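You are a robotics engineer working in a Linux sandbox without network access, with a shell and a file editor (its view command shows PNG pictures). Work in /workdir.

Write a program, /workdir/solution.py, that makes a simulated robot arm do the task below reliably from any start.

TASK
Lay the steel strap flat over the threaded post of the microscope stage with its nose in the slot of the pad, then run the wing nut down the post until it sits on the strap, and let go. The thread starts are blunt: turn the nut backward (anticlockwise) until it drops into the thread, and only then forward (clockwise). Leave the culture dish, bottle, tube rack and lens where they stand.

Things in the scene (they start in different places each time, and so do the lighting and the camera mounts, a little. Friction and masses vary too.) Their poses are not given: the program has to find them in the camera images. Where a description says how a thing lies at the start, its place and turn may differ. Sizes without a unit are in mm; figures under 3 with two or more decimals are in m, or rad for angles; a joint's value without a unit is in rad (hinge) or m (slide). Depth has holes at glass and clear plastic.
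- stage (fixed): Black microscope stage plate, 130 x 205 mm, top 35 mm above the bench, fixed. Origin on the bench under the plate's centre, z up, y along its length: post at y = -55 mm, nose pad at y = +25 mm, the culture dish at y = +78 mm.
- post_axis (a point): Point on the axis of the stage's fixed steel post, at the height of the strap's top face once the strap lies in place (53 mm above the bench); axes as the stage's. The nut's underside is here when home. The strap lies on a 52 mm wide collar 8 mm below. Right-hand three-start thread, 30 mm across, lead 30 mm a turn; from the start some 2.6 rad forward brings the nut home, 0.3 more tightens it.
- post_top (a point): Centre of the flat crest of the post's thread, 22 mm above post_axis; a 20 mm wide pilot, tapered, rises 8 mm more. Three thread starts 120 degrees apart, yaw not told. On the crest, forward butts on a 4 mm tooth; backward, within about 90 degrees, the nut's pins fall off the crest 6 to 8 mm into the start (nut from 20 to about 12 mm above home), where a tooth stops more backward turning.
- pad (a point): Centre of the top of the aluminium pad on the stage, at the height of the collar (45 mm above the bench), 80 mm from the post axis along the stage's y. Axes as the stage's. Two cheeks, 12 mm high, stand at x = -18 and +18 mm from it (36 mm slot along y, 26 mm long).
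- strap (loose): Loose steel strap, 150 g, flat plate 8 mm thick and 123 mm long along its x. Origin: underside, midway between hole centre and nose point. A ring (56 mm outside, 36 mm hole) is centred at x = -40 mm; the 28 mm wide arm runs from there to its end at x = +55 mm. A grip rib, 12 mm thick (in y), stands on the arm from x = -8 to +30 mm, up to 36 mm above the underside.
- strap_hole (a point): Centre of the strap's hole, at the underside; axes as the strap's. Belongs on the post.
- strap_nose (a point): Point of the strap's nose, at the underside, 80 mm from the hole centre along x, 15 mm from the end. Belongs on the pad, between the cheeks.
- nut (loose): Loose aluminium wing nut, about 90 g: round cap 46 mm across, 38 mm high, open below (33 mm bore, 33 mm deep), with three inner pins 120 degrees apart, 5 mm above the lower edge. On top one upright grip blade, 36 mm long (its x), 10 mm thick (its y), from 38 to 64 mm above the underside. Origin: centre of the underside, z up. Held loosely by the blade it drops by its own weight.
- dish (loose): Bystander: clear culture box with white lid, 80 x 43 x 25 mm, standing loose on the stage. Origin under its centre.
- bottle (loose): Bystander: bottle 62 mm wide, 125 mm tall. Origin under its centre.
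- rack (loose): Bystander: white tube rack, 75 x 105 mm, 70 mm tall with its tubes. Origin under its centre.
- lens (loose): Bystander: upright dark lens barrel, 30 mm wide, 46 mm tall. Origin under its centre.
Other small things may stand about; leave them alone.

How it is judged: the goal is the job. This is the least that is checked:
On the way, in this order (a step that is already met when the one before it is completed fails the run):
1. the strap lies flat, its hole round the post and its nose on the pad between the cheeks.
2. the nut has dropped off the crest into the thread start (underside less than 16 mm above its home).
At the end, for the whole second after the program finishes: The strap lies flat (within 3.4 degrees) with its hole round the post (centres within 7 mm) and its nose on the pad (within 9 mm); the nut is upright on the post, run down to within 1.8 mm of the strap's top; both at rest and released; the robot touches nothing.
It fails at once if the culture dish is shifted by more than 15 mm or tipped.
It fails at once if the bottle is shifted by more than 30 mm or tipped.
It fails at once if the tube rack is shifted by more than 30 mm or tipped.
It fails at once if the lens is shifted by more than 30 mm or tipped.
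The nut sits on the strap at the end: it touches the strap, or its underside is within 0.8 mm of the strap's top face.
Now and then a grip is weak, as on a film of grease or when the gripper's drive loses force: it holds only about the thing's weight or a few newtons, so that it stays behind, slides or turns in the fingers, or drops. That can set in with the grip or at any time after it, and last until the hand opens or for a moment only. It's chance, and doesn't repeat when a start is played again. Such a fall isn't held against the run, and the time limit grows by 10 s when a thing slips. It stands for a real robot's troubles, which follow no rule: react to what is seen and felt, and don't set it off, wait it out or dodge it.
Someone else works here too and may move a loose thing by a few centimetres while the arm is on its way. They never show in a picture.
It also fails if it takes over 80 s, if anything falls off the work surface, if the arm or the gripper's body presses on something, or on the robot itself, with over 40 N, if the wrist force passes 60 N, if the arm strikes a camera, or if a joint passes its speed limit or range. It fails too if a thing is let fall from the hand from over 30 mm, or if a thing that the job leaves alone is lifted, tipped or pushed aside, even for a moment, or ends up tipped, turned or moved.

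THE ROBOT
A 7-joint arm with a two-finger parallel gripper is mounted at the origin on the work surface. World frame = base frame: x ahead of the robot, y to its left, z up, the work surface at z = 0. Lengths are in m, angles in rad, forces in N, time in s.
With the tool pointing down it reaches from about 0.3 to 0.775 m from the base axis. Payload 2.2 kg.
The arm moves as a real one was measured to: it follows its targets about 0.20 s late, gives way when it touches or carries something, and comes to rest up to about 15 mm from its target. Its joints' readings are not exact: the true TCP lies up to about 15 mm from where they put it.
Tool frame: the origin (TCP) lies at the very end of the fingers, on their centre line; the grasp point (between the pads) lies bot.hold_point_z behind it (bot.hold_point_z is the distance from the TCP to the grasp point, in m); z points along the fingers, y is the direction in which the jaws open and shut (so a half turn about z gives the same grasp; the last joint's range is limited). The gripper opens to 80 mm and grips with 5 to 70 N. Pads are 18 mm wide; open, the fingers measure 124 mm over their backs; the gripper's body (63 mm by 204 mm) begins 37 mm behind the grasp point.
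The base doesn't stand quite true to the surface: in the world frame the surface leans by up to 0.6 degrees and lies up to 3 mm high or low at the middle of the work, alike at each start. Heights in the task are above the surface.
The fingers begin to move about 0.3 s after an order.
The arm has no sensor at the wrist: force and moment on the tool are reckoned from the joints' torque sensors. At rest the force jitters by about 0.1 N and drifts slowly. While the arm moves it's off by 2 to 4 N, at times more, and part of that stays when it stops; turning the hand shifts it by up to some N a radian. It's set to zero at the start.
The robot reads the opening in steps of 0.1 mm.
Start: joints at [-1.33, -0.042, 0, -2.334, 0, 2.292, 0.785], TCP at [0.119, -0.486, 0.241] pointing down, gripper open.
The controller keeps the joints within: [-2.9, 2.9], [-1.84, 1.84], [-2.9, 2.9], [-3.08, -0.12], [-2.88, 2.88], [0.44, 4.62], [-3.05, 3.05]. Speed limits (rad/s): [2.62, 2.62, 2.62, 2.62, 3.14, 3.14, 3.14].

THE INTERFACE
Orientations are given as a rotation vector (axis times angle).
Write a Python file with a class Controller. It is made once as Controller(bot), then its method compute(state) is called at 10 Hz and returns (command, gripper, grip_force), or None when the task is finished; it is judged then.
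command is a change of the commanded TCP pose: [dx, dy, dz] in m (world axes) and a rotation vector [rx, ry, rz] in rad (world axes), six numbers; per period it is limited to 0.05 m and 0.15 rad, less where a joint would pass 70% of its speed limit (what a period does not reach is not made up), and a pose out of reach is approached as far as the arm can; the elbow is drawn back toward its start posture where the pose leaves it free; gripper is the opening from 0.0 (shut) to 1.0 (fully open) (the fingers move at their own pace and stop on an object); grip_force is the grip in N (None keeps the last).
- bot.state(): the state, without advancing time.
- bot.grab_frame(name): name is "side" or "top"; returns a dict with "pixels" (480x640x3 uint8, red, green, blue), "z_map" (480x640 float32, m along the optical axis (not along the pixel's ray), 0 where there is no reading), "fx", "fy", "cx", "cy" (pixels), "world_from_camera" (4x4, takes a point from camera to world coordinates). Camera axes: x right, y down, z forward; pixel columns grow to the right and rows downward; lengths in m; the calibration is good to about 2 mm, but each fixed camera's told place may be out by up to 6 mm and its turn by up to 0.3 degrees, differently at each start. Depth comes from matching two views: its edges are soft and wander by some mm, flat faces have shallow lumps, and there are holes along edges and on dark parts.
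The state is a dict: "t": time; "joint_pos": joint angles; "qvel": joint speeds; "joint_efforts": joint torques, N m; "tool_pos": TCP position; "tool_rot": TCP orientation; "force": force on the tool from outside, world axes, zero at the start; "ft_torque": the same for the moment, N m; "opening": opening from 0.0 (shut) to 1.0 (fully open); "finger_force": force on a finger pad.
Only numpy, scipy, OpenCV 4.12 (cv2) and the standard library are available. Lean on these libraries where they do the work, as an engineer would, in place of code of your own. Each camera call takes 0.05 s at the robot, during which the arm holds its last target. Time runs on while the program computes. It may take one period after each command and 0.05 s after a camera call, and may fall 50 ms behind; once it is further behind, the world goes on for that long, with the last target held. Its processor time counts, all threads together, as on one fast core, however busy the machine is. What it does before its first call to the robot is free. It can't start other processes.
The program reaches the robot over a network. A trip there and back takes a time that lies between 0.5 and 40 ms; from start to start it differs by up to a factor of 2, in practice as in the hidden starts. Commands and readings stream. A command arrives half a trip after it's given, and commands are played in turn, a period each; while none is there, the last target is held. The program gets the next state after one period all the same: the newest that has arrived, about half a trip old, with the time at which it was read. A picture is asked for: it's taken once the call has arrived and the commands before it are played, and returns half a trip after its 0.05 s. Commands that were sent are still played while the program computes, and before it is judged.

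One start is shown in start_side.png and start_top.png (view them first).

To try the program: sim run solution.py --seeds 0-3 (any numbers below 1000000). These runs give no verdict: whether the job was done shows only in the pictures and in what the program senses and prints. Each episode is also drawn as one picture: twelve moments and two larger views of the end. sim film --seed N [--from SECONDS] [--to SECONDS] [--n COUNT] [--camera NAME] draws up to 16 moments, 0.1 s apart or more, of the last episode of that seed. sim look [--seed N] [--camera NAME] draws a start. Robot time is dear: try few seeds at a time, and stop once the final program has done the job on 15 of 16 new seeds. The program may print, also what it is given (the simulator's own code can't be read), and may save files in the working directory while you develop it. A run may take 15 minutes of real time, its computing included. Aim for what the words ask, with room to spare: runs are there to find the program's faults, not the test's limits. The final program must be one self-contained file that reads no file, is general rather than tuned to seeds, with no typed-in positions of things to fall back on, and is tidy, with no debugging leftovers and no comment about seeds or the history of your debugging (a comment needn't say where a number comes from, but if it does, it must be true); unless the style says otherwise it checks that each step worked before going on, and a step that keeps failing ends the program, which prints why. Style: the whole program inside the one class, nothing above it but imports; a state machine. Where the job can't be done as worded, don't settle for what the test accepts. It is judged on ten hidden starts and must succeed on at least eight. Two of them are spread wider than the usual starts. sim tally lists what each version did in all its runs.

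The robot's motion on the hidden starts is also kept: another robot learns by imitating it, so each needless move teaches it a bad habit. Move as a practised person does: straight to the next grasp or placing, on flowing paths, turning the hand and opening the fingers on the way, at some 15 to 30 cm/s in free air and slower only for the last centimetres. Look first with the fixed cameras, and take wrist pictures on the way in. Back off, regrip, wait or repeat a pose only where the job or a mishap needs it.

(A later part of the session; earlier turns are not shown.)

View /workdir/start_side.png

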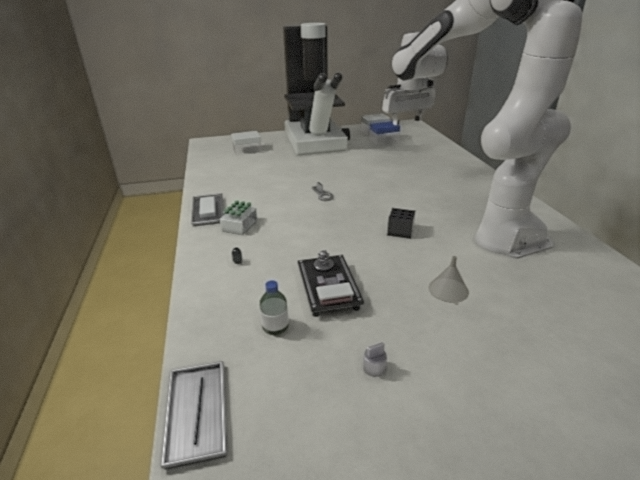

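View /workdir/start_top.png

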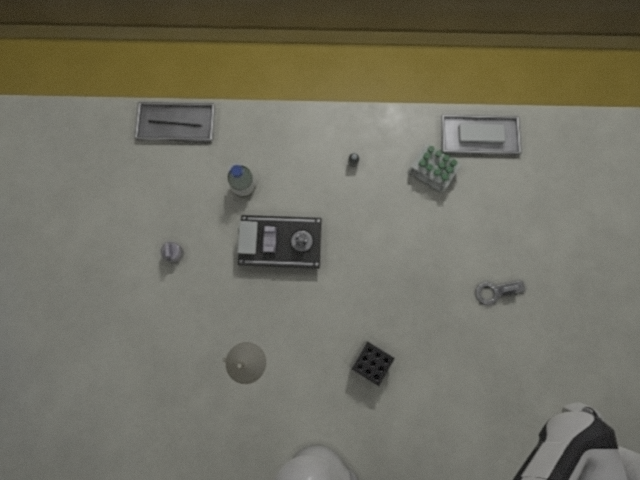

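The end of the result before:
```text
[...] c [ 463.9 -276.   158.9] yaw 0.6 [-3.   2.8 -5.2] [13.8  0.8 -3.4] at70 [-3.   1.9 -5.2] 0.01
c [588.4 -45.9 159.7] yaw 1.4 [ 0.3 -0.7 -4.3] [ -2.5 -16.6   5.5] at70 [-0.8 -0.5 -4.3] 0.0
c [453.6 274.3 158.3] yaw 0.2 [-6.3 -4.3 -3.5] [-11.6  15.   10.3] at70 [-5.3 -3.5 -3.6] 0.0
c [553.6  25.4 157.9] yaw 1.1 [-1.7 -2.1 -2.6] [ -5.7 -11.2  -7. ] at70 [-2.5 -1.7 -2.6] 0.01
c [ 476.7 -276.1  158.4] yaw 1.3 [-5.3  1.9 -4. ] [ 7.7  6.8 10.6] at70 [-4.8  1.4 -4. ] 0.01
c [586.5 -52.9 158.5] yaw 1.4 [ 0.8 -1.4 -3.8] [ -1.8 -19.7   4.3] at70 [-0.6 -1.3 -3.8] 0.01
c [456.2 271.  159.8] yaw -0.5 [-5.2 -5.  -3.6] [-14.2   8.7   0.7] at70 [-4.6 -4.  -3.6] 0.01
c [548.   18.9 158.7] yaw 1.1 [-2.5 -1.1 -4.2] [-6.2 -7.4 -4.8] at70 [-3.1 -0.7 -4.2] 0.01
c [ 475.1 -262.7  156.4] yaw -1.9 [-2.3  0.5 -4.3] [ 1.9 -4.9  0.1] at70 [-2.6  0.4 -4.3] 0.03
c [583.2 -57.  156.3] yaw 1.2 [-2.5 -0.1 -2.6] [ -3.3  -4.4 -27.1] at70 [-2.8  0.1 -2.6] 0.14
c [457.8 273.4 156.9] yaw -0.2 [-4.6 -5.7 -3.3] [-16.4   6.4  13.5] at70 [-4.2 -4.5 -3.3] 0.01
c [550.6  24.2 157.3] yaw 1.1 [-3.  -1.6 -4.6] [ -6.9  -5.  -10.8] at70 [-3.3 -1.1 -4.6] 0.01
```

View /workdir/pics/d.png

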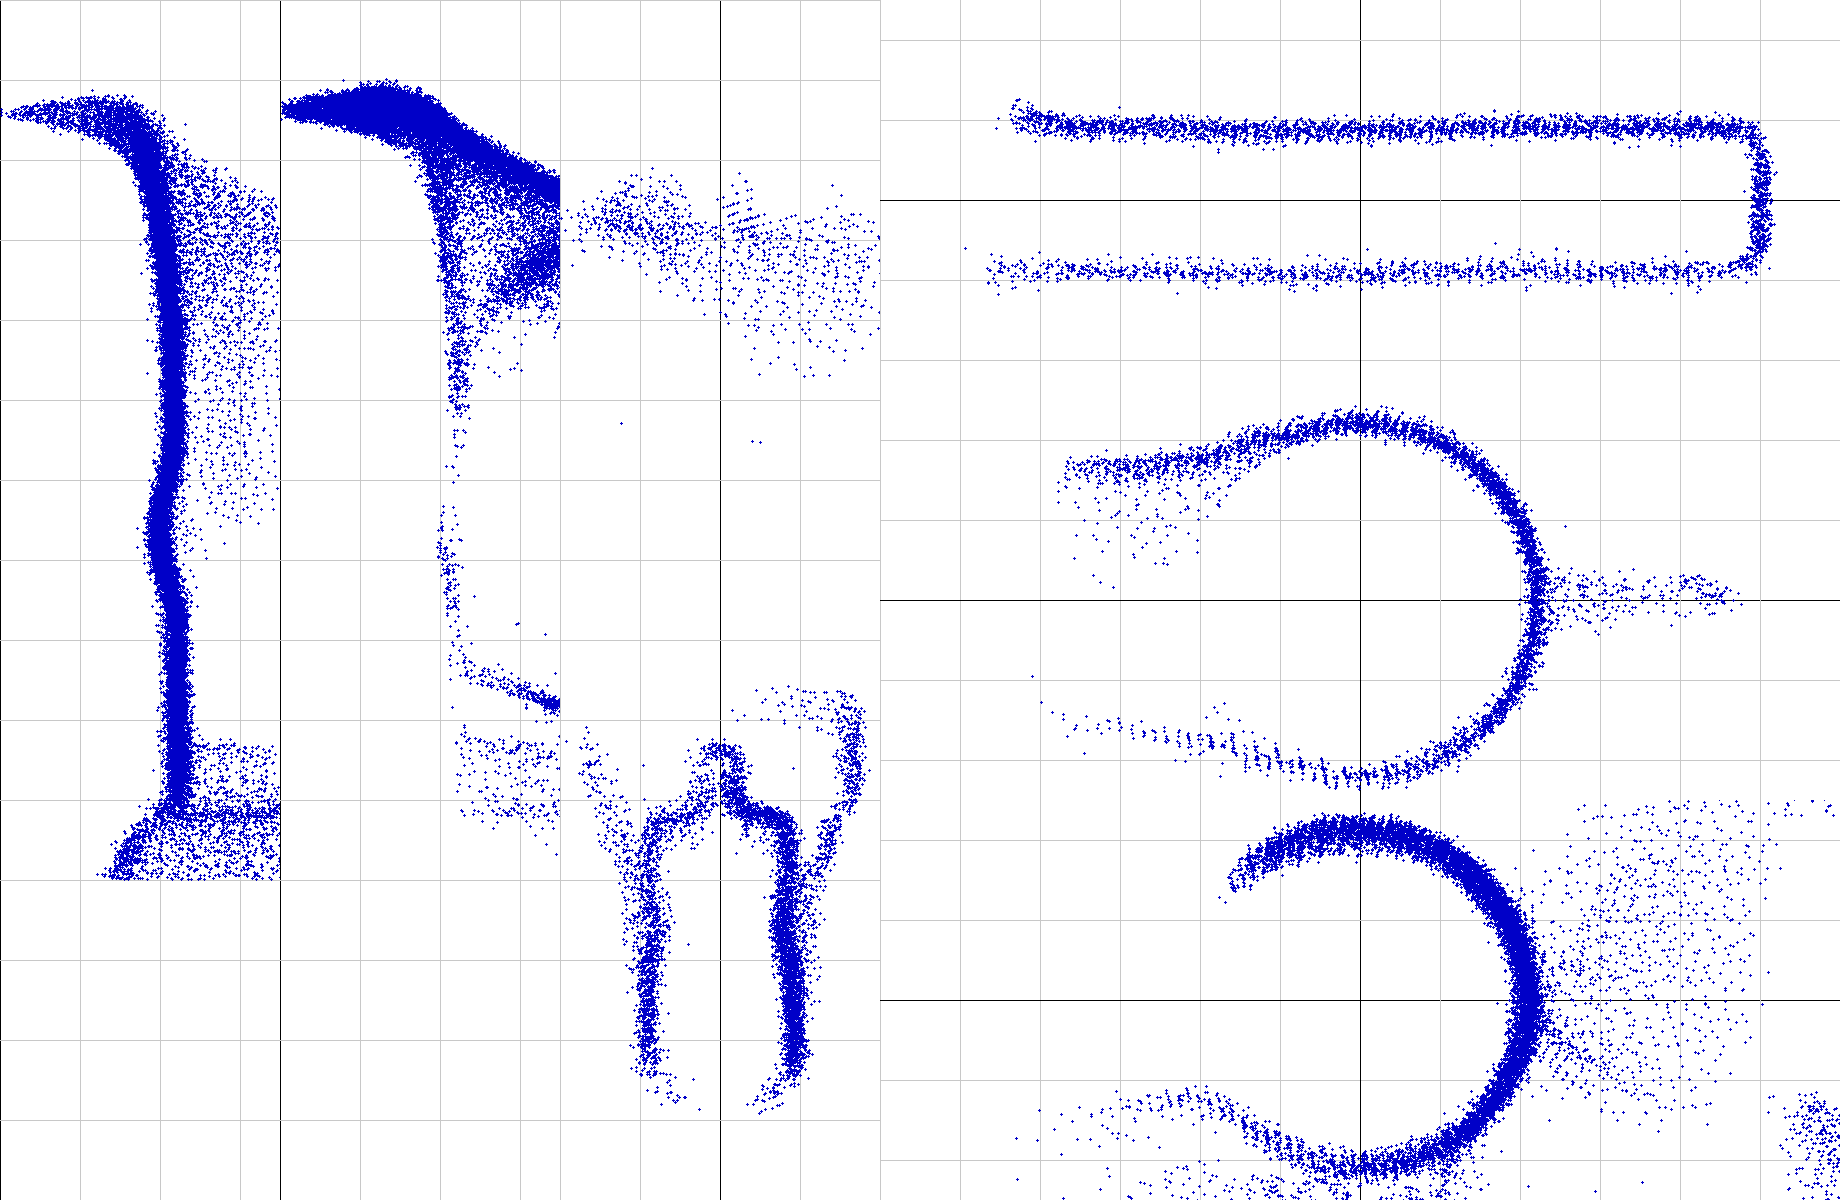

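```bash
cd /workdir; cat > solution.py <<'E'
import cv2
import numpy as np
from scipy.optimize import least_squares
from scipy.spatial.transform import Rotation


class Controller:
    """Lays the strap over the post and runs the wing nut down onto it.

    A state machine: each state is a generator that yields once per control
    period and returns the name of the next state.

    Poses are [x, y, z, yaw, pitch] in the bench frame, which is the cameras'
    world frame levelled on the bench. The hand is at pitch 0 pointing down.
    """

    DT = 0.1
    MAX_TRIES = 4

    # Shapes are unions of upright prisms. A row is: centre x, y; half sizes x, y
    # (boxes); inner, outer radius (discs and rings); bottom, top. Given in mm.
    SHAPES = {
        "stage": np.array([[0, 0, 65, 102.5, 0, 0, 24, 35],
                           [0, -55, 0, 0, 0, 26, 35, 45],
                           [0, -55, 0, 0, 0, 14, 45, 75],
                           [0, -55, 0, 0, 0, 8, 75, 82],
                           [0, 25, 30, 13, 0, 0, 35, 45],
                           [-24, 25, 6, 13, 0, 0, 45, 57],
                           [24, 25, 6, 13, 0, 0, 45, 57],
                           [0, 78, 40, 21.5, 0, 0, 35, 60]]) / 1000,
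        "strap": np.array([[-40, 0, 0, 0, 18, 28, 0, 8],
                           [17.5, 0, 37.5, 14, 0, 0, 0, 8],
                           [11, 0, 19, 6, 0, 0, 8, 36]]) / 1000,
        "nut": np.array([[0, 0, 0, 0, 0, 23, 0, 38],
                         [0, 0, 18, 5, 0, 0, 38, 64]]) / 1000,
    }
    DISH_ZONE = np.array([[0, 78, 48, 27, 0, 0, 35, 62]]) / 1000
    HAND_ZONE = np.array([[0, 0, 10, 15, 0, 0, 0, 20],
                          [0, 0, 11, 30, 0, 0, 20, 46],
                          [0, 0, 20, 103, 0, 0, 46, 120]]) / 1000

    # Per part: where the fingertips hold it, its width there, and the point
    # that belongs on the post.
    GRIP = {"strap": np.array([0.006, 0, 0.017]), "nut": np.array([0, 0, 0.043])}
    WIDTH = {"strap": 0.012, "nut": 0.010}
    HOLE = {"strap": np.array([-0.040, 0, 0]), "nut": np.zeros(3)}
    COLLAR_Z, HOME_Z, CREST_Z, PILOT_Z = 0.045, 0.053, 0.073, 0.083
    LEAD = 0.030 / (2 * np.pi)

    # The hand, as measured with the cameras; heights are above the fingertips.
    JAW_SPAN, JAW_OPEN, GRIP_FORCE = 0.080, 0.040, 60.0
    BODY_Z, BODY_HALF, CAP_Z = 0.046, (0.018, 0.1005), 0.290
    WRIST_PROFILE = ([0.160, 0.172, 0.186, 0.205, 0.235, 0.260],
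                     [0.0444, 0.0425, 0.0405, 0.0428, 0.0428, 0.0408])

    # The arm: modified Denavit-Hartenberg rows (a, d, sin alpha), and the
    # stiffness, friction and sag fitted to its logged motion.
    LINKS = [(0, 0.333, 0), (0, 0, -1), (0, 0.316, 1), (0.0825, 0, 1),
             (-0.0825, 0.384, -1), (0, 0, 1), (0.088, 0, 1)]
    JOINT_STIFFNESS = np.array([93.0, 54, 73, 41, 93, 58, 21])
    TOOL_STIFFNESS = np.array([390.0, 390, 390, 28, 28, 28])
    FRICTION = np.array([1.1, 1.5, 0.7, 1.4, 3.1, 1.4, 0.8])
    SAG = np.array([0, 1.4, -0.5, -0.35, 0, 0, 0])
    JOINT_STEP = 0.65 * DT * np.array([2.62, 2.62, 2.62, 2.62, 3.14, 3.14, 3.14])

    SPEED, TURN_SPEED = 0.28, 1.3
    CELL = 0.003
    WORKSPACE = np.array([[0.22, -0.58], [0.82, 0.58]])

    def __init__(self, bot):
        self.bot = bot
        self.templates = {name: self.make_templates(name) for name in self.SHAPES}
        self.bench_from_world = {"top": np.eye(4), "side": np.eye(4)}
        self.poses = {}
        self.obstacles = None
        self.part = "strap"
        self.in_hand = None
        self.tries = {}

        self.offset = np.zeros(3)
        self.hand = np.zeros(5)
        self.read(bot.state())
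        self.goal = self.hand.copy()
        self.last_goal = self.hand.copy()
        self.expected = self.hand.copy()
        self.sent_pos = self.state["tool_pos"].copy()
        self.sent_rot = Rotation.from_rotvec(self.state["tool_rot"])
        self.trim = np.zeros(6)
        self.slide = np.zeros(7)
        self.touching = False
        self.jaws = self.JAW_SPAN

        self.phase = "survey"
        self.machine = self.run()

    def compute(self, state):
        self.read(state)
        try:
            next(self.machine)
        except StopIteration:
            return None
        return self.servo(), self.jaws / self.JAW_SPAN, self.GRIP_FORCE

    # ------------------------------------------------------------------ states

    def run(self):
        while self.phase is not None:
            self.phase = yield from getattr(self, self.phase)()

    def retry(self, reason, phase):
        """Name the state that mends a failed step, or None if it keeps failing."""
        self.tries[reason] = self.tries.get(reason, 0) + 1
        if self.tries[reason] >= self.MAX_TRIES:
            print(f"Giving up: {reason}.")
            return None
        print(f"{self.state['t']:.1f} s: {reason}; trying again.")
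        return phase

    def survey(self):
        """Level both cameras, find the three parts, and line the cameras up."""
        self.bench_from_world = {"top": np.eye(4), "side": np.eye(4)}
        self.poses = {}
        frames = {cam: [self.bot.grab_frame(cam) for _ in range(2)] for cam in ("top", "side")}
        for cam in frames:
            self.bench_from_world[cam] = self.level(self.cloud(self.view(cam, frames[cam])))
        top, side = self.view("top", frames["top"]), self.view("side", frames["side"])
        points = self.cloud(top)
        pairs = []
        for name in self.SHAPES:
            score, guess = self.search(name, points, self.WORKSPACE)
            if score < 0.3:
                yield
                return self.retry(f"the {name} is not to be seen", "survey")
            pose, _ = self.match(name, guess, [top])
            shift = pairs[0][1] - pairs[0][0] if pairs else np.zeros(5)
            pairs.append((pose, self.match(name, pose + shift, [side], rounds=4)[0]))
            self.poses[name] = pose
        self.register_side(np.array(pairs))
        self.obstacles = self.find_obstacles(top)
        return "reach"

    def reach(self):
        """Go to the part, sighting both it and the hand on the way in."""
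        self.jaws = self.JAW_OPEN
        hover = self.grasp_pose()
        hover[2] = max(hover[2] + 0.075, 0.115, self.clear_height([hover[:2]]))
        yield from self.travel(hover)
        views = yield from self.sight()
        if self.part == "nut" and not self.strap_in_place(views):
            self.part = "strap"
            return self.retry("the strap does not lie in place", "recover")
        if not self.relocate(views):
            return self.retry(f"the {self.part} is gone", "recover")
        return "grasp"

    def grasp(self):
        target = self.grasp_pose()
        aside = self.ramp((target - self.goal) * [1, 1, 0, 1, 1], 0.15)
        down = self.ramp((target - self.goal) * [0, 0, 1, 0, 0], 0.13)
        rest = self.state["force"][2]
        for _ in self.follow((0, aside), (max(len(aside) - 4, 0), down)):
            yield
            if self.state["force"][2] - rest > 12:
                return self.retry(f"the fingers struck something at the {self.part}", "recover")
        yield from self.close_jaws()
        if not self.holding():
            return self.retry(f"the fingers missed the {self.part}", "recover")
        seen = self.relative(self.hand, self.poses[self.part])
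        self.in_hand = np.array([seen[0], 0, seen[2], np.pi * round(seen[3] / np.pi), seen[4]])
        return "carry"

    def carry(self):
        """Bring the part over the post and see how it sits in the hand."""
        for _ in self.travel(self.over_post(self.PILOT_Z + 0.042)):
            yield
            if not self.holding():
                return self.retry(f"the {self.part} slipped from the fingers", "recover")
        views = yield from self.sight()
        if not self.holding():
            return self.retry(f"the {self.part} slipped from the fingers", "recover")
        yield from self.sight_held(views)
        return "lower"

    def lower(self):
        """Lower the part round the post until it is borne."""
        seat = self.COLLAR_Z if self.part == "strap" else self.CREST_Z
        yield from self.follow((0, self.ramp(self.over_post(self.PILOT_Z + 0.012) - self.goal, 0.05, 2)))
        yield from self.sink(0.03)
        if self.underside() > seat + 0.0035:
            yield from self.wiggle(seat + 0.0035)
            yield from self.sink(0.03)
        if self.underside() > seat + 0.0035:
            return self.retry(f"the {self.part} does not go over the post", "carry")
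        return "leave_strap" if self.part == "strap" else "turn_back"

    def leave_strap(self):
        yield from self.open_jaws()
        self.poses["strap"] = self.strap_home()
        self.part = "nut"
        return "reach"

    def turn_back(self):
        """Turn the nut backward until it has dropped and the tooth stops it."""
        _, stopped = yield from self.turn(+1, 2.3, 0.25)
        if not stopped or self.underside() > self.CREST_Z - 0.003:
            return self.retry("the nut does not drop into the thread", "carry")
        return "run_down"

    def run_down(self):
        turned, stopped = yield from self.turn(-1, 3.8, 0.6)
        if not stopped or turned < 2.2:
            return self.retry("the nut does not run down", "turn_back")
        return "leave_nut"

    def leave_nut(self):
        self.poses["nut"] = self.compose(self.hand, self.in_hand)
        yield from self.open_jaws()
        yield from self.follow((0, self.ramp(np.array([0, 0, 0.07, 0, 0]), 0.18)))
        views = [self.look("side") for _ in range(2)]
        pose, _ = self.match("nut", self.poses["nut"], views, on_stage=True)
        print("nut", pose - np.r_[self.post(), self.HOME_Z, 0, 0])
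        return None

    def recover(self):
        yield
        return None

    # ------------------------------------------------------------------ skills

    def close_jaws(self):
        self.jaws = 0.0
        for step in range(15):
            before = self.gap
            yield
            if step >= 4 and self.gap < 0.03 and abs(self.gap - before) < 0.0005:
                return

    def open_jaws(self):
        self.goal = self.hand.copy()
        self.jaws = self.JAW_OPEN
        for _ in range(15):
            yield
            if self.gap > 0.016:
                break
        self.touching = False
        self.in_hand = None

    def holding(self):
        return abs(self.gap - self.WIDTH[self.part]) < 0.003

    def sink(self, speed):
        """Go down until the part is borne."""
        forces = [self.state["force"][2]]
        while self.underside() > self.COLLAR_Z - 0.008:
            self.goal[2] -= speed * self.DT
            yield
            lag = self.hand[2] - self.expected[2]
            push = self.state["force"][2] - np.median(forces)
            self.touching = push > 3 and lag > 0.001
            if not self.touching:
                forces.append(self.state["force"][2])
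            if (push > 6 and lag > 0.002) or lag > 0.008:
                break
        self.touching = True

    def wiggle(self, level):
        """Circle outward under light pressure until the part goes below the level."""
        centre = self.goal[:2].copy()
        for step in range(40):
            angle, radius = 0.55 * step, min(0.002 + 0.00015 * step, 0.007)
            self.goal[:2] = centre + radius * np.array([np.cos(angle), np.sin(angle)])
            self.goal[2] = self.hand[2] - 0.003
            yield
            if self.underside() < level:
                break
        self.goal[:2] = self.hand[:2]

    def turn(self, sense, limit, torque):
        """Turn the nut about its axis, pressing lightly, until it resists."""
        start, rate = self.hand[3], 0.0
        self.goal[3] = start
        rest = self.state["ft_torque"][2]
        axis = self.compose(self.hand, self.in_hand)[:2]
        for step in range(80):
            turned = sense * (self.hand[3] - start)
            resistance = -sense * (self.state["ft_torque"][2] - rest)
            if step > 3 and resistance > torque:
                return turned, True
            if turned > limit or abs(self.state["joint_pos"][6]) > 2.85:
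                break
            fast = sense < 0 and turned < 2.1
            rate = min(rate + 0.4, 1.3 if fast else 0.7)
            self.goal[3] += sense * rate * self.DT
            axis += 0.15 * (self.compose(self.hand, self.in_hand)[:2] - axis)
            self.goal[:2] = axis - (self.rotation(self.goal) @ self.in_hand[:3])[:2]
            self.goal[2] = self.hand[2] - 0.004
            yield
        return turned, False

    # ---------------------------------------------------------------- planning

    def post(self):
        return self.compose(self.poses["stage"], [0, -0.055, 0, 0, 0])[:2]

    def strap_home(self):
        return self.compose(self.poses["stage"], [0, -0.015, self.COLLAR_Z, np.pi / 2, 0])

    def underside(self):
        """Height of the held part's underside at its hole."""
        return self.compose(self.compose(self.hand, self.in_hand), [*self.HOLE[self.part], 0, 0])[2]

    @staticmethod
    def wrist_angle(xy, yaw):
        """About where the last joint stands with the hand at this place and yaw."""
        return np.pi / 4 + np.arctan2(xy[1], xy[0]) - yaw

    def yaw_at_post(self, yaw_in_hand):
        if self.part == "nut":
            return self.wrist_angle(self.post(), 0) + 0.6
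        middle = self.wrist_angle(self.post(), 0)
        return middle + self.wrap(self.strap_home()[3] - yaw_in_hand - middle)

    def grasp_pose(self):
        """Of the grasps half a turn apart, the one with the least turning."""
        pose = self.compose(self.poses[self.part], [*self.GRIP[self.part], 0, 0])
        options = []
        for half_turns in range(-4, 5):
            yaw = pose[3] + np.pi * half_turns
            final = self.yaw_at_post(-np.pi * half_turns)
            wrist = max(abs(self.wrist_angle(pose, yaw)), abs(self.wrist_angle(self.post(), final)))
            turning = abs(yaw - self.goal[3]) + abs(final - yaw)
            options.append((turning + 100 * max(wrist - 2.7, 0), yaw))
        return np.r_[pose[:3], min(options)[1], 0]

    def over_post(self, height):
        """The hand's pose with the held part level, its hole over the post."""
        pose = np.array([0, 0, 0, self.yaw_at_post(self.in_hand[3]), -self.in_hand[4] * np.cos(self.in_hand[3])])
        hole = self.compose(self.compose(pose, self.in_hand), [*self.HOLE[self.part], 0, 0])
        pose[:3] = np.r_[self.post(), height] - hole[:3]
        return pose

    def clear_height(self, track):
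        """Fingertip height at which hand and load pass over all that is near the track."""
        extra = [np.r_[pose[:2], pose[2] + 0.064] for name, pose in self.poses.items()
                 if name != "stage" and not (name == self.part and self.in_hand is not None)]
        points = np.vstack([self.obstacles, *extra])
        distance = np.linalg.norm(points[:, None, :2] - np.array(track), axis=2).min(axis=1)
        hang = 0 if self.in_hand is None else -self.in_hand[2]
        return 0.03 + max(points[distance < 0.10, 2].max(initial=0) + hang,
                          points[distance < 0.14, 2].max(initial=0) - self.BODY_Z)

    def ramp(self, change, speed, ease=3):
        """Per-period steps that add up to the change, eased in and out."""
        seconds = max(np.linalg.norm(change[:3]) / speed, np.abs(change[3:]).max() / self.TURN_SPEED)
        weights = np.convolve(np.ones(max(int(np.ceil(seconds / self.DT)), 1)), np.hanning(ease + 2)[1:-1])
        return np.outer(weights / weights.sum(), change)

    def follow(self, *moves):
        """Play (delay, steps) moves laid over one another."""
        steps = np.zeros((max(delay + len(move) for delay, move in moves), 5))
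        for delay, move in moves:
            steps[delay:delay + len(move)] += move
        for step in steps:
            self.goal = self.goal + step
            yield

    def travel(self, target):
        """Up, across and down in one flowing arc that keeps away from the base."""
        start = self.goal.copy()
        across = self.ramp((target - start) * [1, 1, 0, 1, 1], self.SPEED, 5)
        track = start[:2] + np.cumsum(across[:, :2], axis=0)
        radius = np.linalg.norm(track, axis=1)
        inner = min(0.40, np.linalg.norm(start[:2]), np.linalg.norm(target[:2]))
        if radius.min() < inner - 0.02:
            ends = np.array([[np.hypot(*p[:2]), np.arctan2(p[1], p[0])] for p in (start, target)])
            arc = ends[:, 0].mean() * abs(ends[1, 1] - ends[0, 1]) / np.linalg.norm((target - start)[:2])
            across = self.ramp((target - start) * [1, 1, 0, 1, 1], self.SPEED / max(arc, 1), 5)
            share = np.cumsum(np.linalg.norm(across, axis=1))
            radius, angle = (ends[0] + np.outer(share / share[-1], ends[1] - ends[0])).T
            track = radius[:, None] * np.c_[np.cos(angle), np.sin(angle)]
            across[:, :2] = np.diff(np.vstack([start[:2], track]), axis=0)
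        clear = self.clear_height(track)
        cruise = max(clear, target[2] + 0.015)
        vertical = np.array([0, 0, 1.0, 0, 0])
        lead_in = 0
        if start[2] < cruise:
            first = self.ramp((cruise - start[2]) * vertical, 0.22)
            lead_in = max(int(np.sum(start[2] + np.cumsum(first[:, 2]) < clear - 0.03)) - 1, 0)
        else:
            first = np.outer(np.hanning(len(across) + 2)[1:-1], vertical)
            first *= (cruise - start[2]) / first.sum()
        last = self.ramp((target[2] - cruise) * vertical, 0.12, 4)
        lead_out = max(lead_in + len(across) - 2, len(first) - 1)
        yield from self.follow((0, first), (lead_in, across), (lead_out, last))

    # ----------------------------------------------------------------- the arm

    def read(self, state):
        self.state = state
        self.gap = state["opening"] * self.JAW_SPAN
        self.hand = self.hand_pose(state)

    def hand_pose(self, state):
        axis = Rotation.from_rotvec(state["tool_rot"]).as_matrix()[:, 0]
        near = self.wrist_angle(state["tool_pos"], state["joint_pos"][6])
        yaw = near + self.wrap(np.arctan2(axis[1], axis[0]) - near)
        return np.r_[state["tool_pos"] + self.offset, yaw, -np.arcsin(axis[2])]

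    def tool_rotation(self, pose):
        return Rotation.from_matrix(self.rotation(pose) * [1, -1, -1])

    def jacobian(self):
        origin, frame, origins, axes = np.zeros(3), np.eye(3), [], []
        for (a, d, s), angle in zip(self.LINKS, self.state["joint_pos"]):
            c = 1 - abs(s)
            origin = origin + a * frame[:, 0]
            frame = frame @ np.array([[1, 0, 0], [0, c, -s], [0, s, c]]) @ self.rotation([0, 0, 0, angle, 0])
            origin = origin + d * frame[:, 2]
            origins.append(origin)
            axes.append(frame[:, 2])
        return np.vstack([np.cross(axes, self.state["tool_pos"] - np.array(origins)).T, np.transpose(axes)])

    def servo(self):
        """The command that tracks the goal in spite of the joints' friction and sag."""
        jac = self.jacobian()
        inverse = np.linalg.pinv(jac)
        turn = self.tool_rotation(self.expected) * Rotation.from_rotvec(self.state["tool_rot"]).inv()
        error = np.r_[self.expected[:3] - self.hand[:3], turn.as_rotvec()]
        spin = self.tool_rotation(self.goal) * self.tool_rotation(self.last_goal).inv()
        velocity = np.r_[self.goal[:3] - self.last_goal[:3], spin.as_rotvec()] / self.DT

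        # The error means little while the arm is catching up with a fast goal.
        behind = self.last_goal - self.expected
        error *= np.array([1, 1, 1, 0.6, 0.6, 0.6 / (1 + (behind[3] / 0.03) ** 2)])
        error /= 1 + (np.linalg.norm(behind[:3]) / 0.012) ** 2
        if self.touching:
            error[:2] = 0
        else:
            self.trim = np.clip(self.trim + 0.09 * error, -0.03, 0.03)

        # Lead each joint by its friction, the way it is to slide.
        qvel = self.state["qvel"]
        wanted = inverse @ (velocity + 3 * error) + qvel - inverse @ jac @ qvel
        self.slide += 0.55 * (np.tanh(wanted / 0.006) - self.slide)
        stiffness = np.diag(self.JOINT_STIFFNESS) + jac.T @ (self.TOOL_STIFFNESS[:, None] * jac)
        lead = self.trim + jac @ np.linalg.solve(stiffness, self.FRICTION * self.slide - self.SAG)

        rotation = Rotation.from_rotvec(lead[3:]) * self.tool_rotation(self.goal)
        command = np.r_[self.goal[:3] - self.offset + lead[:3] - self.sent_pos,
                        (rotation * self.sent_rot.inv()).as_rotvec()]
        command /= max(1, np.linalg.norm(command[:3]) / 0.049, np.linalg.norm(command[3:]) / 0.149,
                       np.max(np.abs(inverse @ command) / self.JOINT_STEP))
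        self.sent_pos = self.sent_pos + command[:3]
        self.sent_rot = Rotation.from_rotvec(command[3:]) * self.sent_rot
        self.expected = self.expected + 0.45 * behind
        self.last_goal = self.goal.copy()
        return command

    # ---------------------------------------------------------------- sighting

    def look(self, camera):
        view = self.view(camera, [self.bot.grab_frame(camera)])
        view["state"] = self.bot.state()
        return view

    def sight(self):
        """Take pictures while creeping down; correct the hand's position by them."""
        views = []
        for camera in ("top", "side", "side", "side"):
            self.goal[2] -= 0.003
            yield
            views.append(self.look(camera))
        shift = self.hand_shift(views)
        self.offset = self.offset + shift
        for pose in (self.goal, self.last_goal, self.expected, self.hand):
            pose[:3] += shift
        return views

    def hand_shift(self, views):
        """How far the hand is seen to be from where it is believed to be."""
        clouds = {"top": [], "side": []}
        for view in views:
            frame = Rotation.from_rotvec(view["state"]["tool_rot"]).as_matrix() * [1, -1, -1]
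            points = (self.cloud(view, smooth=True) - view["state"]["tool_pos"] - self.offset) @ frame
            clouds[view["camera"]].append(points[(np.abs(points - [0, 0, 0.18]) < [0.07, 0.125, 0.15]).all(axis=1)])
        top, side = np.vstack(clouds["top"]), np.vstack(clouds["side"])

        def surface(points, fit):
            p = (points - fit[:3]) @ Rotation.from_rotvec(fit[3:]).as_matrix()
            body = self.outline(np.array([[0, 0, *np.subtract(self.BODY_HALF, 0.008), 0, 0.008]]), p[:, 0], p[:, 1])
            wrist = np.hypot(p[:, 0], p[:, 1]) - np.interp(p[:, 2], *self.WRIST_PROFILE)
            return np.where(p[:, 2] < 0.1, body[:, 0], wrist)

        fit = np.zeros(6)
        for margin in (0.02, 0.006):
            cap = top[(np.linalg.norm(top[:, :2] - fit[:2], axis=1) < 0.022) & (top[:, 2] > 0.265), 2]
            if len(cap) > 20:
                fit[2] = np.median(cap) - self.CAP_Z
            _, y, z = (side - fit[:3]).T
            plain = (abs(z - 0.067) < 0.013) | ((abs(z - 0.145) < 0.02) & (y > -0.015)) | (abs(z - 0.22) < 0.04)
            points = side[plain & (np.abs(surface(side, fit)) < margin)][::2]
            if len(points) < 100:
                return np.zeros(3)
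            fit = least_squares(lambda x: np.r_[surface(points, x), 100 * (x[2] - fit[2]), 1.0 * x[3:]], fit,
                                loss="soft_l1", f_scale=0.002, x_scale=[1, 1, 1, 10, 10, 10], max_nfev=8).x
        return frame @ fit[:3]

    def sight_held(self, views):
        """Update how the part sits in the hand."""
        seen = []
        for view in views[1:]:
            hand = self.hand_pose(view["state"])
            pose, _ = self.match(self.part, self.compose(hand, self.in_hand), [view],
                                 spread=[0.005, 0.005, 0.005, 0.002, 0.002], hand=hand)
            seen.append(self.relative(hand, pose))
        seen = np.mean(seen, axis=0)
        print("held", self.in_hand * 1e3, seen * 1e3)
        self.in_hand[:2] = 0.5 * (self.in_hand[:2] + seen[:2])
        yield

    def relocate(self, views):
        """Check that the part still lies where it was seen; find it anew if not."""
        old = self.poses[self.part]
        views = [views[0], views[-1]]
        points = np.vstack([self.cloud(view) for view in views])
        score, guess = self.search(self.part, points, old[:2] + np.array([[-0.12], [0.12]]))
        pose, misfit = self.match(self.part, guess, views)
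        print("reloc", score, misfit, (pose - old) * 1e3)
        period = np.pi if self.part == "nut" else 2 * np.pi
        if np.linalg.norm((pose - old)[:2]) > 0.003 or abs(self.wrap(pose[3] - old[3], period)) > 0.2:
            self.poses[self.part] = pose
        return score > 0.15

    def strap_in_place(self, views):
        home = self.strap_home()
        pose, misfit = self.match("strap", home, views[:2], on_stage=True, spread=[0.01, 0.01, 0.01, 0.1, 0.1])
        print("strap", (pose - home) * 1e3, misfit)
        return True

    # ------------------------------------------------------------------ vision

    def view(self, camera, frames):
        """The frames' mean depth, with the camera's place in the bench frame."""
        depths = np.array([frame["z_map"] for frame in frames])
        place = self.bench_from_world[camera] @ frames[0]["world_from_camera"]
        return dict(frames[0], camera=camera, origin=place[:3, 3], axes=place[:3, :3],
                    z_map=np.where((depths > 0).all(axis=0), depths.mean(axis=0), 0))

    @staticmethod
    def rays(view, u, v):
        local = [(u - view["cx"]) / view["fx"], (v - view["cy"]) / view["fy"], np.ones(u.shape)]
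        return np.tensordot(view["axes"], local, 1).astype(np.float32)

    def cloud(self, view, smooth=False):
        """The view's points over the workspace; if smooth, none on depth edges."""
        depth = view["z_map"]
        valid = (depth > 0) & (depth < 2)
        if smooth:
            valid &= cv2.morphologyEx(depth, cv2.MORPH_GRADIENT, np.ones((3, 3))) < 0.018
        v, u = np.nonzero(valid)
        x, y, z = points = self.rays(view, u, v) * depth[v, u] + view["origin"][:, None].astype(np.float32)
        return points[:, (x > 0.15) & (x < 0.9) & (np.abs(y) < 0.65) & (z > -0.03)].T

    @staticmethod
    def level(points):
        """The transform that brings the bench to z = 0."""
        points = points[(points[:, 2] < 0.02) & (np.abs(points[:, :2] - [0.5, 0]) < [0.25, 0.45]).all(axis=1)][::5]
        design = np.c_[points[:, :2], np.ones(len(points))]
        keep = np.ones(len(points), bool)
        for _ in range(5):
            plane = np.linalg.lstsq(design[keep], points[keep, 2], rcond=None)[0]
            residual = points[:, 2] - design @ plane
            keep = np.abs(residual) < 2.5 * residual[keep].std()
        transform = np.eye(4)
        transform[:3, :3] = Rotation.from_rotvec([-plane[1], plane[0], 0]).as_matrix()
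        transform[2, 3] = -plane[2]
        return transform

    def register_side(self, pairs):
        """Shift and turn the side camera so that it puts the parts where the top one does."""
        top, side = pairs[:, 0, :2], pairs[:, 1, :2]

        def misfit(x):
            moved = (side - side[0]) @ self.rotation([0, 0, 0, x[2], 0])[:2, :2].T + side[0] + x[:2]
            return np.r_[((moved - top) * [[2], [1], [1]]).ravel(), 0.15 * x[2]]

        x = least_squares(misfit, np.r_[top[0] - side[0], 0], loss="cauchy", f_scale=0.002).x
        transform = np.eye(4)
        transform[:3, :3] = self.rotation([0, 0, 0, x[2], 0])
        transform[:2, 3] = side[0] + x[:2] - transform[:2, :2] @ side[0]
        self.bench_from_world["side"] = transform @ self.bench_from_world["side"]

    def find_obstacles(self, top):
        """Points on all that stands on the bench but strap and nut. Glass counts as tall."""
        points = self.cloud(top, smooth=True)
        points = points[(points[:, 2] > 0.015) & (points[:, 2] < 0.2)]
        for name in ("strap", "nut"):
            local = (points - self.poses[name][:3]) @ self.rotation(self.poses[name])
            points = points[self.outline(self.SHAPES[name], local[:, 0], local[:, 1]).min(axis=1) > 0.008]
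        holes = cv2.morphologyEx((top["z_map"] == 0).astype(np.uint8), cv2.MORPH_OPEN, np.ones((11, 11)))
        v, u = np.nonzero(holes)
        rays = self.rays(top, u, v).T
        glass = top["origin"] + rays * ((0.04 - top["origin"][2]) / rays[:, 2:])
        glass[:, 2] = 0.125
        return np.vstack([points[::3], glass[::6]])

    @staticmethod
    def outline(shape, x, y):
        """Signed distance, in plan, from each point to each of the shape's prisms."""
        dx = np.abs(x[..., None] - shape[:, 0]) - shape[:, 2]
        dy = np.abs(y[..., None] - shape[:, 1]) - shape[:, 3]
        core = np.hypot(np.maximum(dx, 0), np.maximum(dy, 0)) + np.minimum(np.maximum(dx, dy), 0)
        return np.maximum(core - shape[:, 5], np.where(shape[:, 4] > 0, shape[:, 4] - core, -1))

    def make_templates(self, name):
        """The shape's heights, and for each yaw a weighted mask of where each is seen."""
        shape = self.SHAPES[name]
        extent = np.hypot(np.abs(shape[:, 0]) + shape[:, 2], np.abs(shape[:, 1]) + shape[:, 3]) + shape[:, 5]
        n = int((extent.max() + 0.012) / self.CELL)
        x, y = np.mgrid[-n:n + 1, -n:n + 1] * self.CELL
        levels = np.r_[0, np.unique(shape[:, 7])]
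        masks = {}
        for yaw in np.arange(0, np.pi if name == "nut" else 2 * np.pi, np.pi / 12):
            c, s = np.cos(yaw), np.sin(yaw)
            distance = self.outline(shape, c * x + s * y, c * y - s * x)
            height = np.where(distance < 0, shape[:, 7], 0).max(axis=-1)
            edge = distance.min(axis=-1)
            layers = (height == levels[:, None, None]) & ((edge < 0) | ((edge > 0.003) & (edge < 0.012)))
            weights = np.sqrt(layers.sum(axis=(1, 2), keepdims=True))
            masks[yaw] = (layers / weights / weights.sum()).astype(np.float32)
        return levels, masks

    def search(self, name, points, region):
        """Best score (up to 1) and rough pose of the part in the region's height map."""
        size = np.ceil((region[1] - region[0]) / self.CELL).astype(int)
        cells = np.round((points[:, :2] - region[0]) / self.CELL).astype(int)
        keep = ((cells >= 0) & (cells < size)).all(axis=1) & (points[:, 2] < 0.095)
        heights = np.full(size, -1, np.float32)
        np.maximum.at(heights, tuple(cells[keep].T), points[keep, 2])
        levels, masks = self.templates[name]
        agreement = [((heights > -1) * np.clip(2 - np.abs(heights - level) / (0.0025 + 0.06 * level), -1, 1))
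                     .astype(np.float32) for level in levels]
        best = (-np.inf, None)
        for yaw, layers in masks.items():
            score = sum(cv2.filter2D(image, -1, layer, borderType=cv2.BORDER_CONSTANT)
                        for image, layer in zip(agreement, layers))
            cell = np.unravel_index(score.argmax(), score.shape)
            if score[cell] > best[0]:
                best = (score[cell], np.r_[region[0] + np.array(cell) * self.CELL, 0, yaw, 0])
        return best

    def render(self, shape, pose, origin, rays):
        """Depth at which each ray meets the shape; infinite where it misses."""
        frame = self.rotation(pose).T
        ox, oy, oz = (frame @ (origin - pose[:3])).tolist()
        dx, dy, dz = np.tensordot(frame.astype(np.float32), rays, 1)
        flat = dx * dx + dy * dy

        def slab(centre, half, direction):
            middle, reach = centre / direction, half / np.abs(direction)
            return middle - reach, middle + reach

        def disc(x, y, radius):
            middle = (x * dx + y * dy) / flat
            reach = np.sqrt(middle * middle - (x * x + y * y - radius * radius) / flat)
            return middle - reach, middle + reach

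        depth = np.full(dx.shape, np.inf, np.float32)
        with np.errstate(invalid="ignore", divide="ignore"):
            for x, y, half_x, half_y, inner, outer, bottom, top in shape.tolist():
                x, y = x - ox, y - oy
                spans = [disc(x, y, outer)] if outer else [slab(x, half_x, dx), slab(y, half_y, dy)]
                near, far = slab((bottom + top) / 2 - oz, (top - bottom) / 2, dz)
                for enter, leave in spans:
                    near, far = np.maximum(near, enter), np.minimum(far, leave)
                if inner:
                    enter, leave = disc(x, y, inner)
                    near = np.where((near > enter) & (near < leave), leave, near)
                depth = np.where((near < far) & (near < depth), near, depth)
        return depth

    def window(self, name, pose, view, on_stage, hand):
        """The depths round the part, which of them count, and a function that predicts them."""
        shape, origin = self.SHAPES[name], view["origin"]
        corners = np.array([[x + i * (hx + r), y + j * (hy + r), z] for x, y, hx, hy, _, r, *ends in shape
                            for i in (-1, 1) for j in (-1, 1) for z in ends])
        corners = (corners @ self.rotation(pose).T + pose[:3] - origin) @ view["axes"]
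        pixels = corners[:, :2] / corners[:, 2:] * [view["fx"], view["fy"]] + [view["cx"], view["cy"]]
        size = np.array(view["z_map"].shape[::-1])
        u0, v0 = np.clip(pixels.min(axis=0).astype(int) - 7, 0, size - 8)
        u1, v1 = np.clip(pixels.max(axis=0).astype(int) + 9, 8, size)
        depth = view["z_map"][v0:v1, u0:u1]
        v, u = np.mgrid[v0 - 0.25:v1 - 0.5:0.5, u0 - 0.25:u1 - 0.5:0.5]
        rays = self.rays(view, u, v)
        background = np.float32(-origin[2]) / rays[2]
        if on_stage:
            background = np.minimum(background, self.render(self.SHAPES["stage"], self.poses["stage"], origin, rays))
            if name == "nut":
                background = np.minimum(background, self.render(self.SHAPES["strap"], self.poses["strap"], origin, rays))

        def predict(at):
            fine = np.minimum(self.render(shape, at, origin, rays), background)
            return cv2.GaussianBlur(cv2.resize(fine, depth.shape[::-1], interpolation=cv2.INTER_AREA), (0, 0), 1.05)

        hidden = np.zeros(background.shape, bool)
        if name == "stage":
            hidden = np.isfinite(self.render(self.DISH_ZONE, pose, origin, rays))
        if hand is not None:
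            hidden = np.isfinite(self.render(self.HAND_ZONE, hand, origin, rays))
        hidden = cv2.dilate(hidden[::2, ::2].astype(np.uint8), np.ones((3, 3))) > 0
        usable = np.zeros(depth.shape, bool)
        usable[2:-2, 2:-2] = ((depth > 0) & ~hidden)[2:-2, 2:-2]
        return depth[usable], usable, predict

    def match(self, name, pose, views, spread=(0.01, 0.01, 0.001, 0.3, 0), rounds=3, on_stage=False, hand=None):
        """Refine a pose by comparing blurred renderings with the depth images.

        The spread is how far each coordinate is expected to be out; 0 holds it fixed.
        Returns the pose and the share of the part's pixels that disagree with it.
        """
        windows = [self.window(name, pose, view, on_stage, hand) for view in views]
        depth = np.concatenate([window[0] for window in windows])
        lever = 0.0012 / np.abs(self.SHAPES[name][:, :4]).max()
        free = np.nonzero(spread)[0]
        steps = np.diag([0.0012, 0.0012, 0.0012, lever, lever])[free]
        prior = (steps.sum(axis=1) / np.array(spread)[free]) ** 2

        def predict(at):
            return np.concatenate([draw(at)[usable] for _, usable, draw in windows])

        x = np.zeros(len(free))
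        for _ in range(rounds):
            at = pose + x @ steps
            slopes = np.array([predict(at + step) - predict(at - step) for step in steps]).T / 2
            for _ in range(2):
                images = [(draw(pose + x @ steps), usable) for _, usable, draw in windows]
                residual = depth - np.concatenate([image[usable] for image, usable in images])
                edges = np.concatenate([np.hypot(*np.gradient(image))[usable] for image, usable in images])
                variance = 0.002 ** 2 + (0.15 * edges) ** 2
                weights = 1 / variance / (1 + residual ** 2 / variance / 6) ** 2
                x += np.linalg.solve(slopes.T @ (slopes * weights[:, None]) + np.diag(10 * prior),
                                     slopes.T @ (weights * residual) - 10 * prior * x)
        on_part = np.abs(slopes).max(axis=1, initial=0) > 0.0005
        wrong = residual[on_part] ** 2 > 16 * variance[on_part]
        return pose + x @ steps, wrong.mean() if len(wrong) else 1.0

    # ---------------------------------------------------------------- geometry

    @staticmethod
    def wrap(angle, period=2 * np.pi):
        return (angle + period / 2) % period - period / 2

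    @staticmethod
    def rotation(pose):
        cy, sy, cp, sp = np.cos(pose[3]), np.sin(pose[3]), np.cos(pose[4]), np.sin(pose[4])
        return np.array([[cy * cp, -sy, cy * sp], [sy * cp, cy, sy * sp], [-sp, 0, cp]])

    def compose(self, frame, local):
        """The pose of what has the local pose in the frame."""
        return np.r_[frame[:3] + self.rotation(frame) @ local[:3], frame[3] + local[3],
                     frame[4] * np.cos(local[3]) + local[4]]

    def relative(self, frame, pose):
        """The inverse of compose."""
        yaw = pose[3] - frame[3]
        return np.r_[(pose[:3] - frame[:3]) @ self.rotation(frame), yaw, pose[4] - frame[4] * np.cos(yaw)]
E
cat > devtail.py <<'E'

import pickle as _pk, os as _os, time as _tm, zlib as _z
np.set_printoptions(precision=1,suppress=True,linewidth=200)
_Base=Controller
class _Bot:
    def __init__(s,b): s.b=b; s.n=0; s.dir=None; s.fr=[]
    def state(s): return s.b.state()
    def grab_frame(s,n):
        f=s.b.grab_frame(n); s.fr.append((n,f,s.b.state(),s.c.phase,s.c.part)); return f
class Controller(_Base):
    def __init__(s,bot):
        s.B=_Bot(bot); s.B.c=s; _Base.__init__(s,s.B); s.L=[]; s.ph=None
    def compute(s,st):
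        try: r=_Base.compute(s,st)
        except Exception: s.dump(); raise
        if s.phase!=s.ph: s.ph=s.phase; s.L.append(None); s.L.pop()
        s.L.append(dict(st=st,phase=s.phase,part=s.part,hand=s.hand.copy(),goal=s.goal.copy(),exp=s.expected.copy(),off=s.offset.copy(),ih=None if s.in_hand is None else s.in_hand.copy(),touch=s.touching,poses={k:v.copy() for k,v in s.poses.items()},cmd=r,T=s.bench_from_world,trim=s.trim.copy()))
        if r is None: s.dump()
        return r
    def dump(s):
        i='%d'%(s.B.fr[0][1]['world_from_camera'][2,3]*1e5); d='runs/'+i; _os.makedirs(d,exist_ok=True); print('id',i)
        _pk.dump((s.L,s.obstacles),open(d+'/log.pkl','wb'))
        for f in _os.listdir(d):
            if f[0]=='f': _os.remove(d+'/'+f)
        for k,f in enumerate(s.B.fr): _pk.dump(f,open(d+'/f%02d.pkl'%k,'wb'))
E
cat > go.sh <<'E'
cd /workdir; cat solution.py devtail.py $2 > dev.py; sim run dev.py --seeds $1
E
cat > tr.py <<'E'
import pickle,sys,numpy as np
np.set_printoptions(precision=1,suppress=True,linewidth=220)
from solution import Controller as C
L,_=pickle.load(open(f'runs/{sys.argv[1]}/log.pkl','rb'));c=C.__new__(C)
a,b=(float(sys.argv[2]),float(sys.argv[3])) if len(sys.argv)>3 else (0,99);step=int(sys.argv[4]) if len(sys.argv)>4 else 1
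for i,l in enumerate(L):
    st=l['st']
    if not a<=st['t']<=b or i%step: continue
    c.poses=l['poses'];h=l['hand'];s=''
    if l['ih'] is not None and l['phase'] not in('carry',): s='hole %s'%((c.compose(c.compose(h,l['ih']),[*C.HOLE[l['part']],0,0])[:3]-np.r_[c.post(),0])*1e3)
    else: s='pos %s'%(h[:3]*1e3).round()
    print('%.1f'%st['t'],l['phase'],s,'yaw %.2f q7 %.2f'%(h[3],st['joint_pos'][6]),'e',((h-L[max(i-1,0)]['exp'])*1e3).round(1),'F',st['force'],'T',(st['ft_torque']*100).round(),'g %.1f %.0f'%(st['opening']*80,st['finger_force']),int(l['touch']))
E
df -h /workdir | tail -1; bash go.sh 5
```

```text
/dev/vda        252G  2.2G   79G   3% /
seed 5: ran (8.77 s, 1.2 s of it while the program computed)
  peaks (forces smoothed over 0.04 s; joint_speed as a share of its limit): {'wrist_N': 1.65, 'joint_speed': 0.4}
  printed:
    reloc 0.16883071 0.3210227272727273 [  76.6   39.8   -5.6 1854.7    0. ]
    7.3 s: the fingers missed the strap; trying again.
    id 120335
seed 5 drawn, picture: /workdir/pics/film_12_5.png
1 run
```

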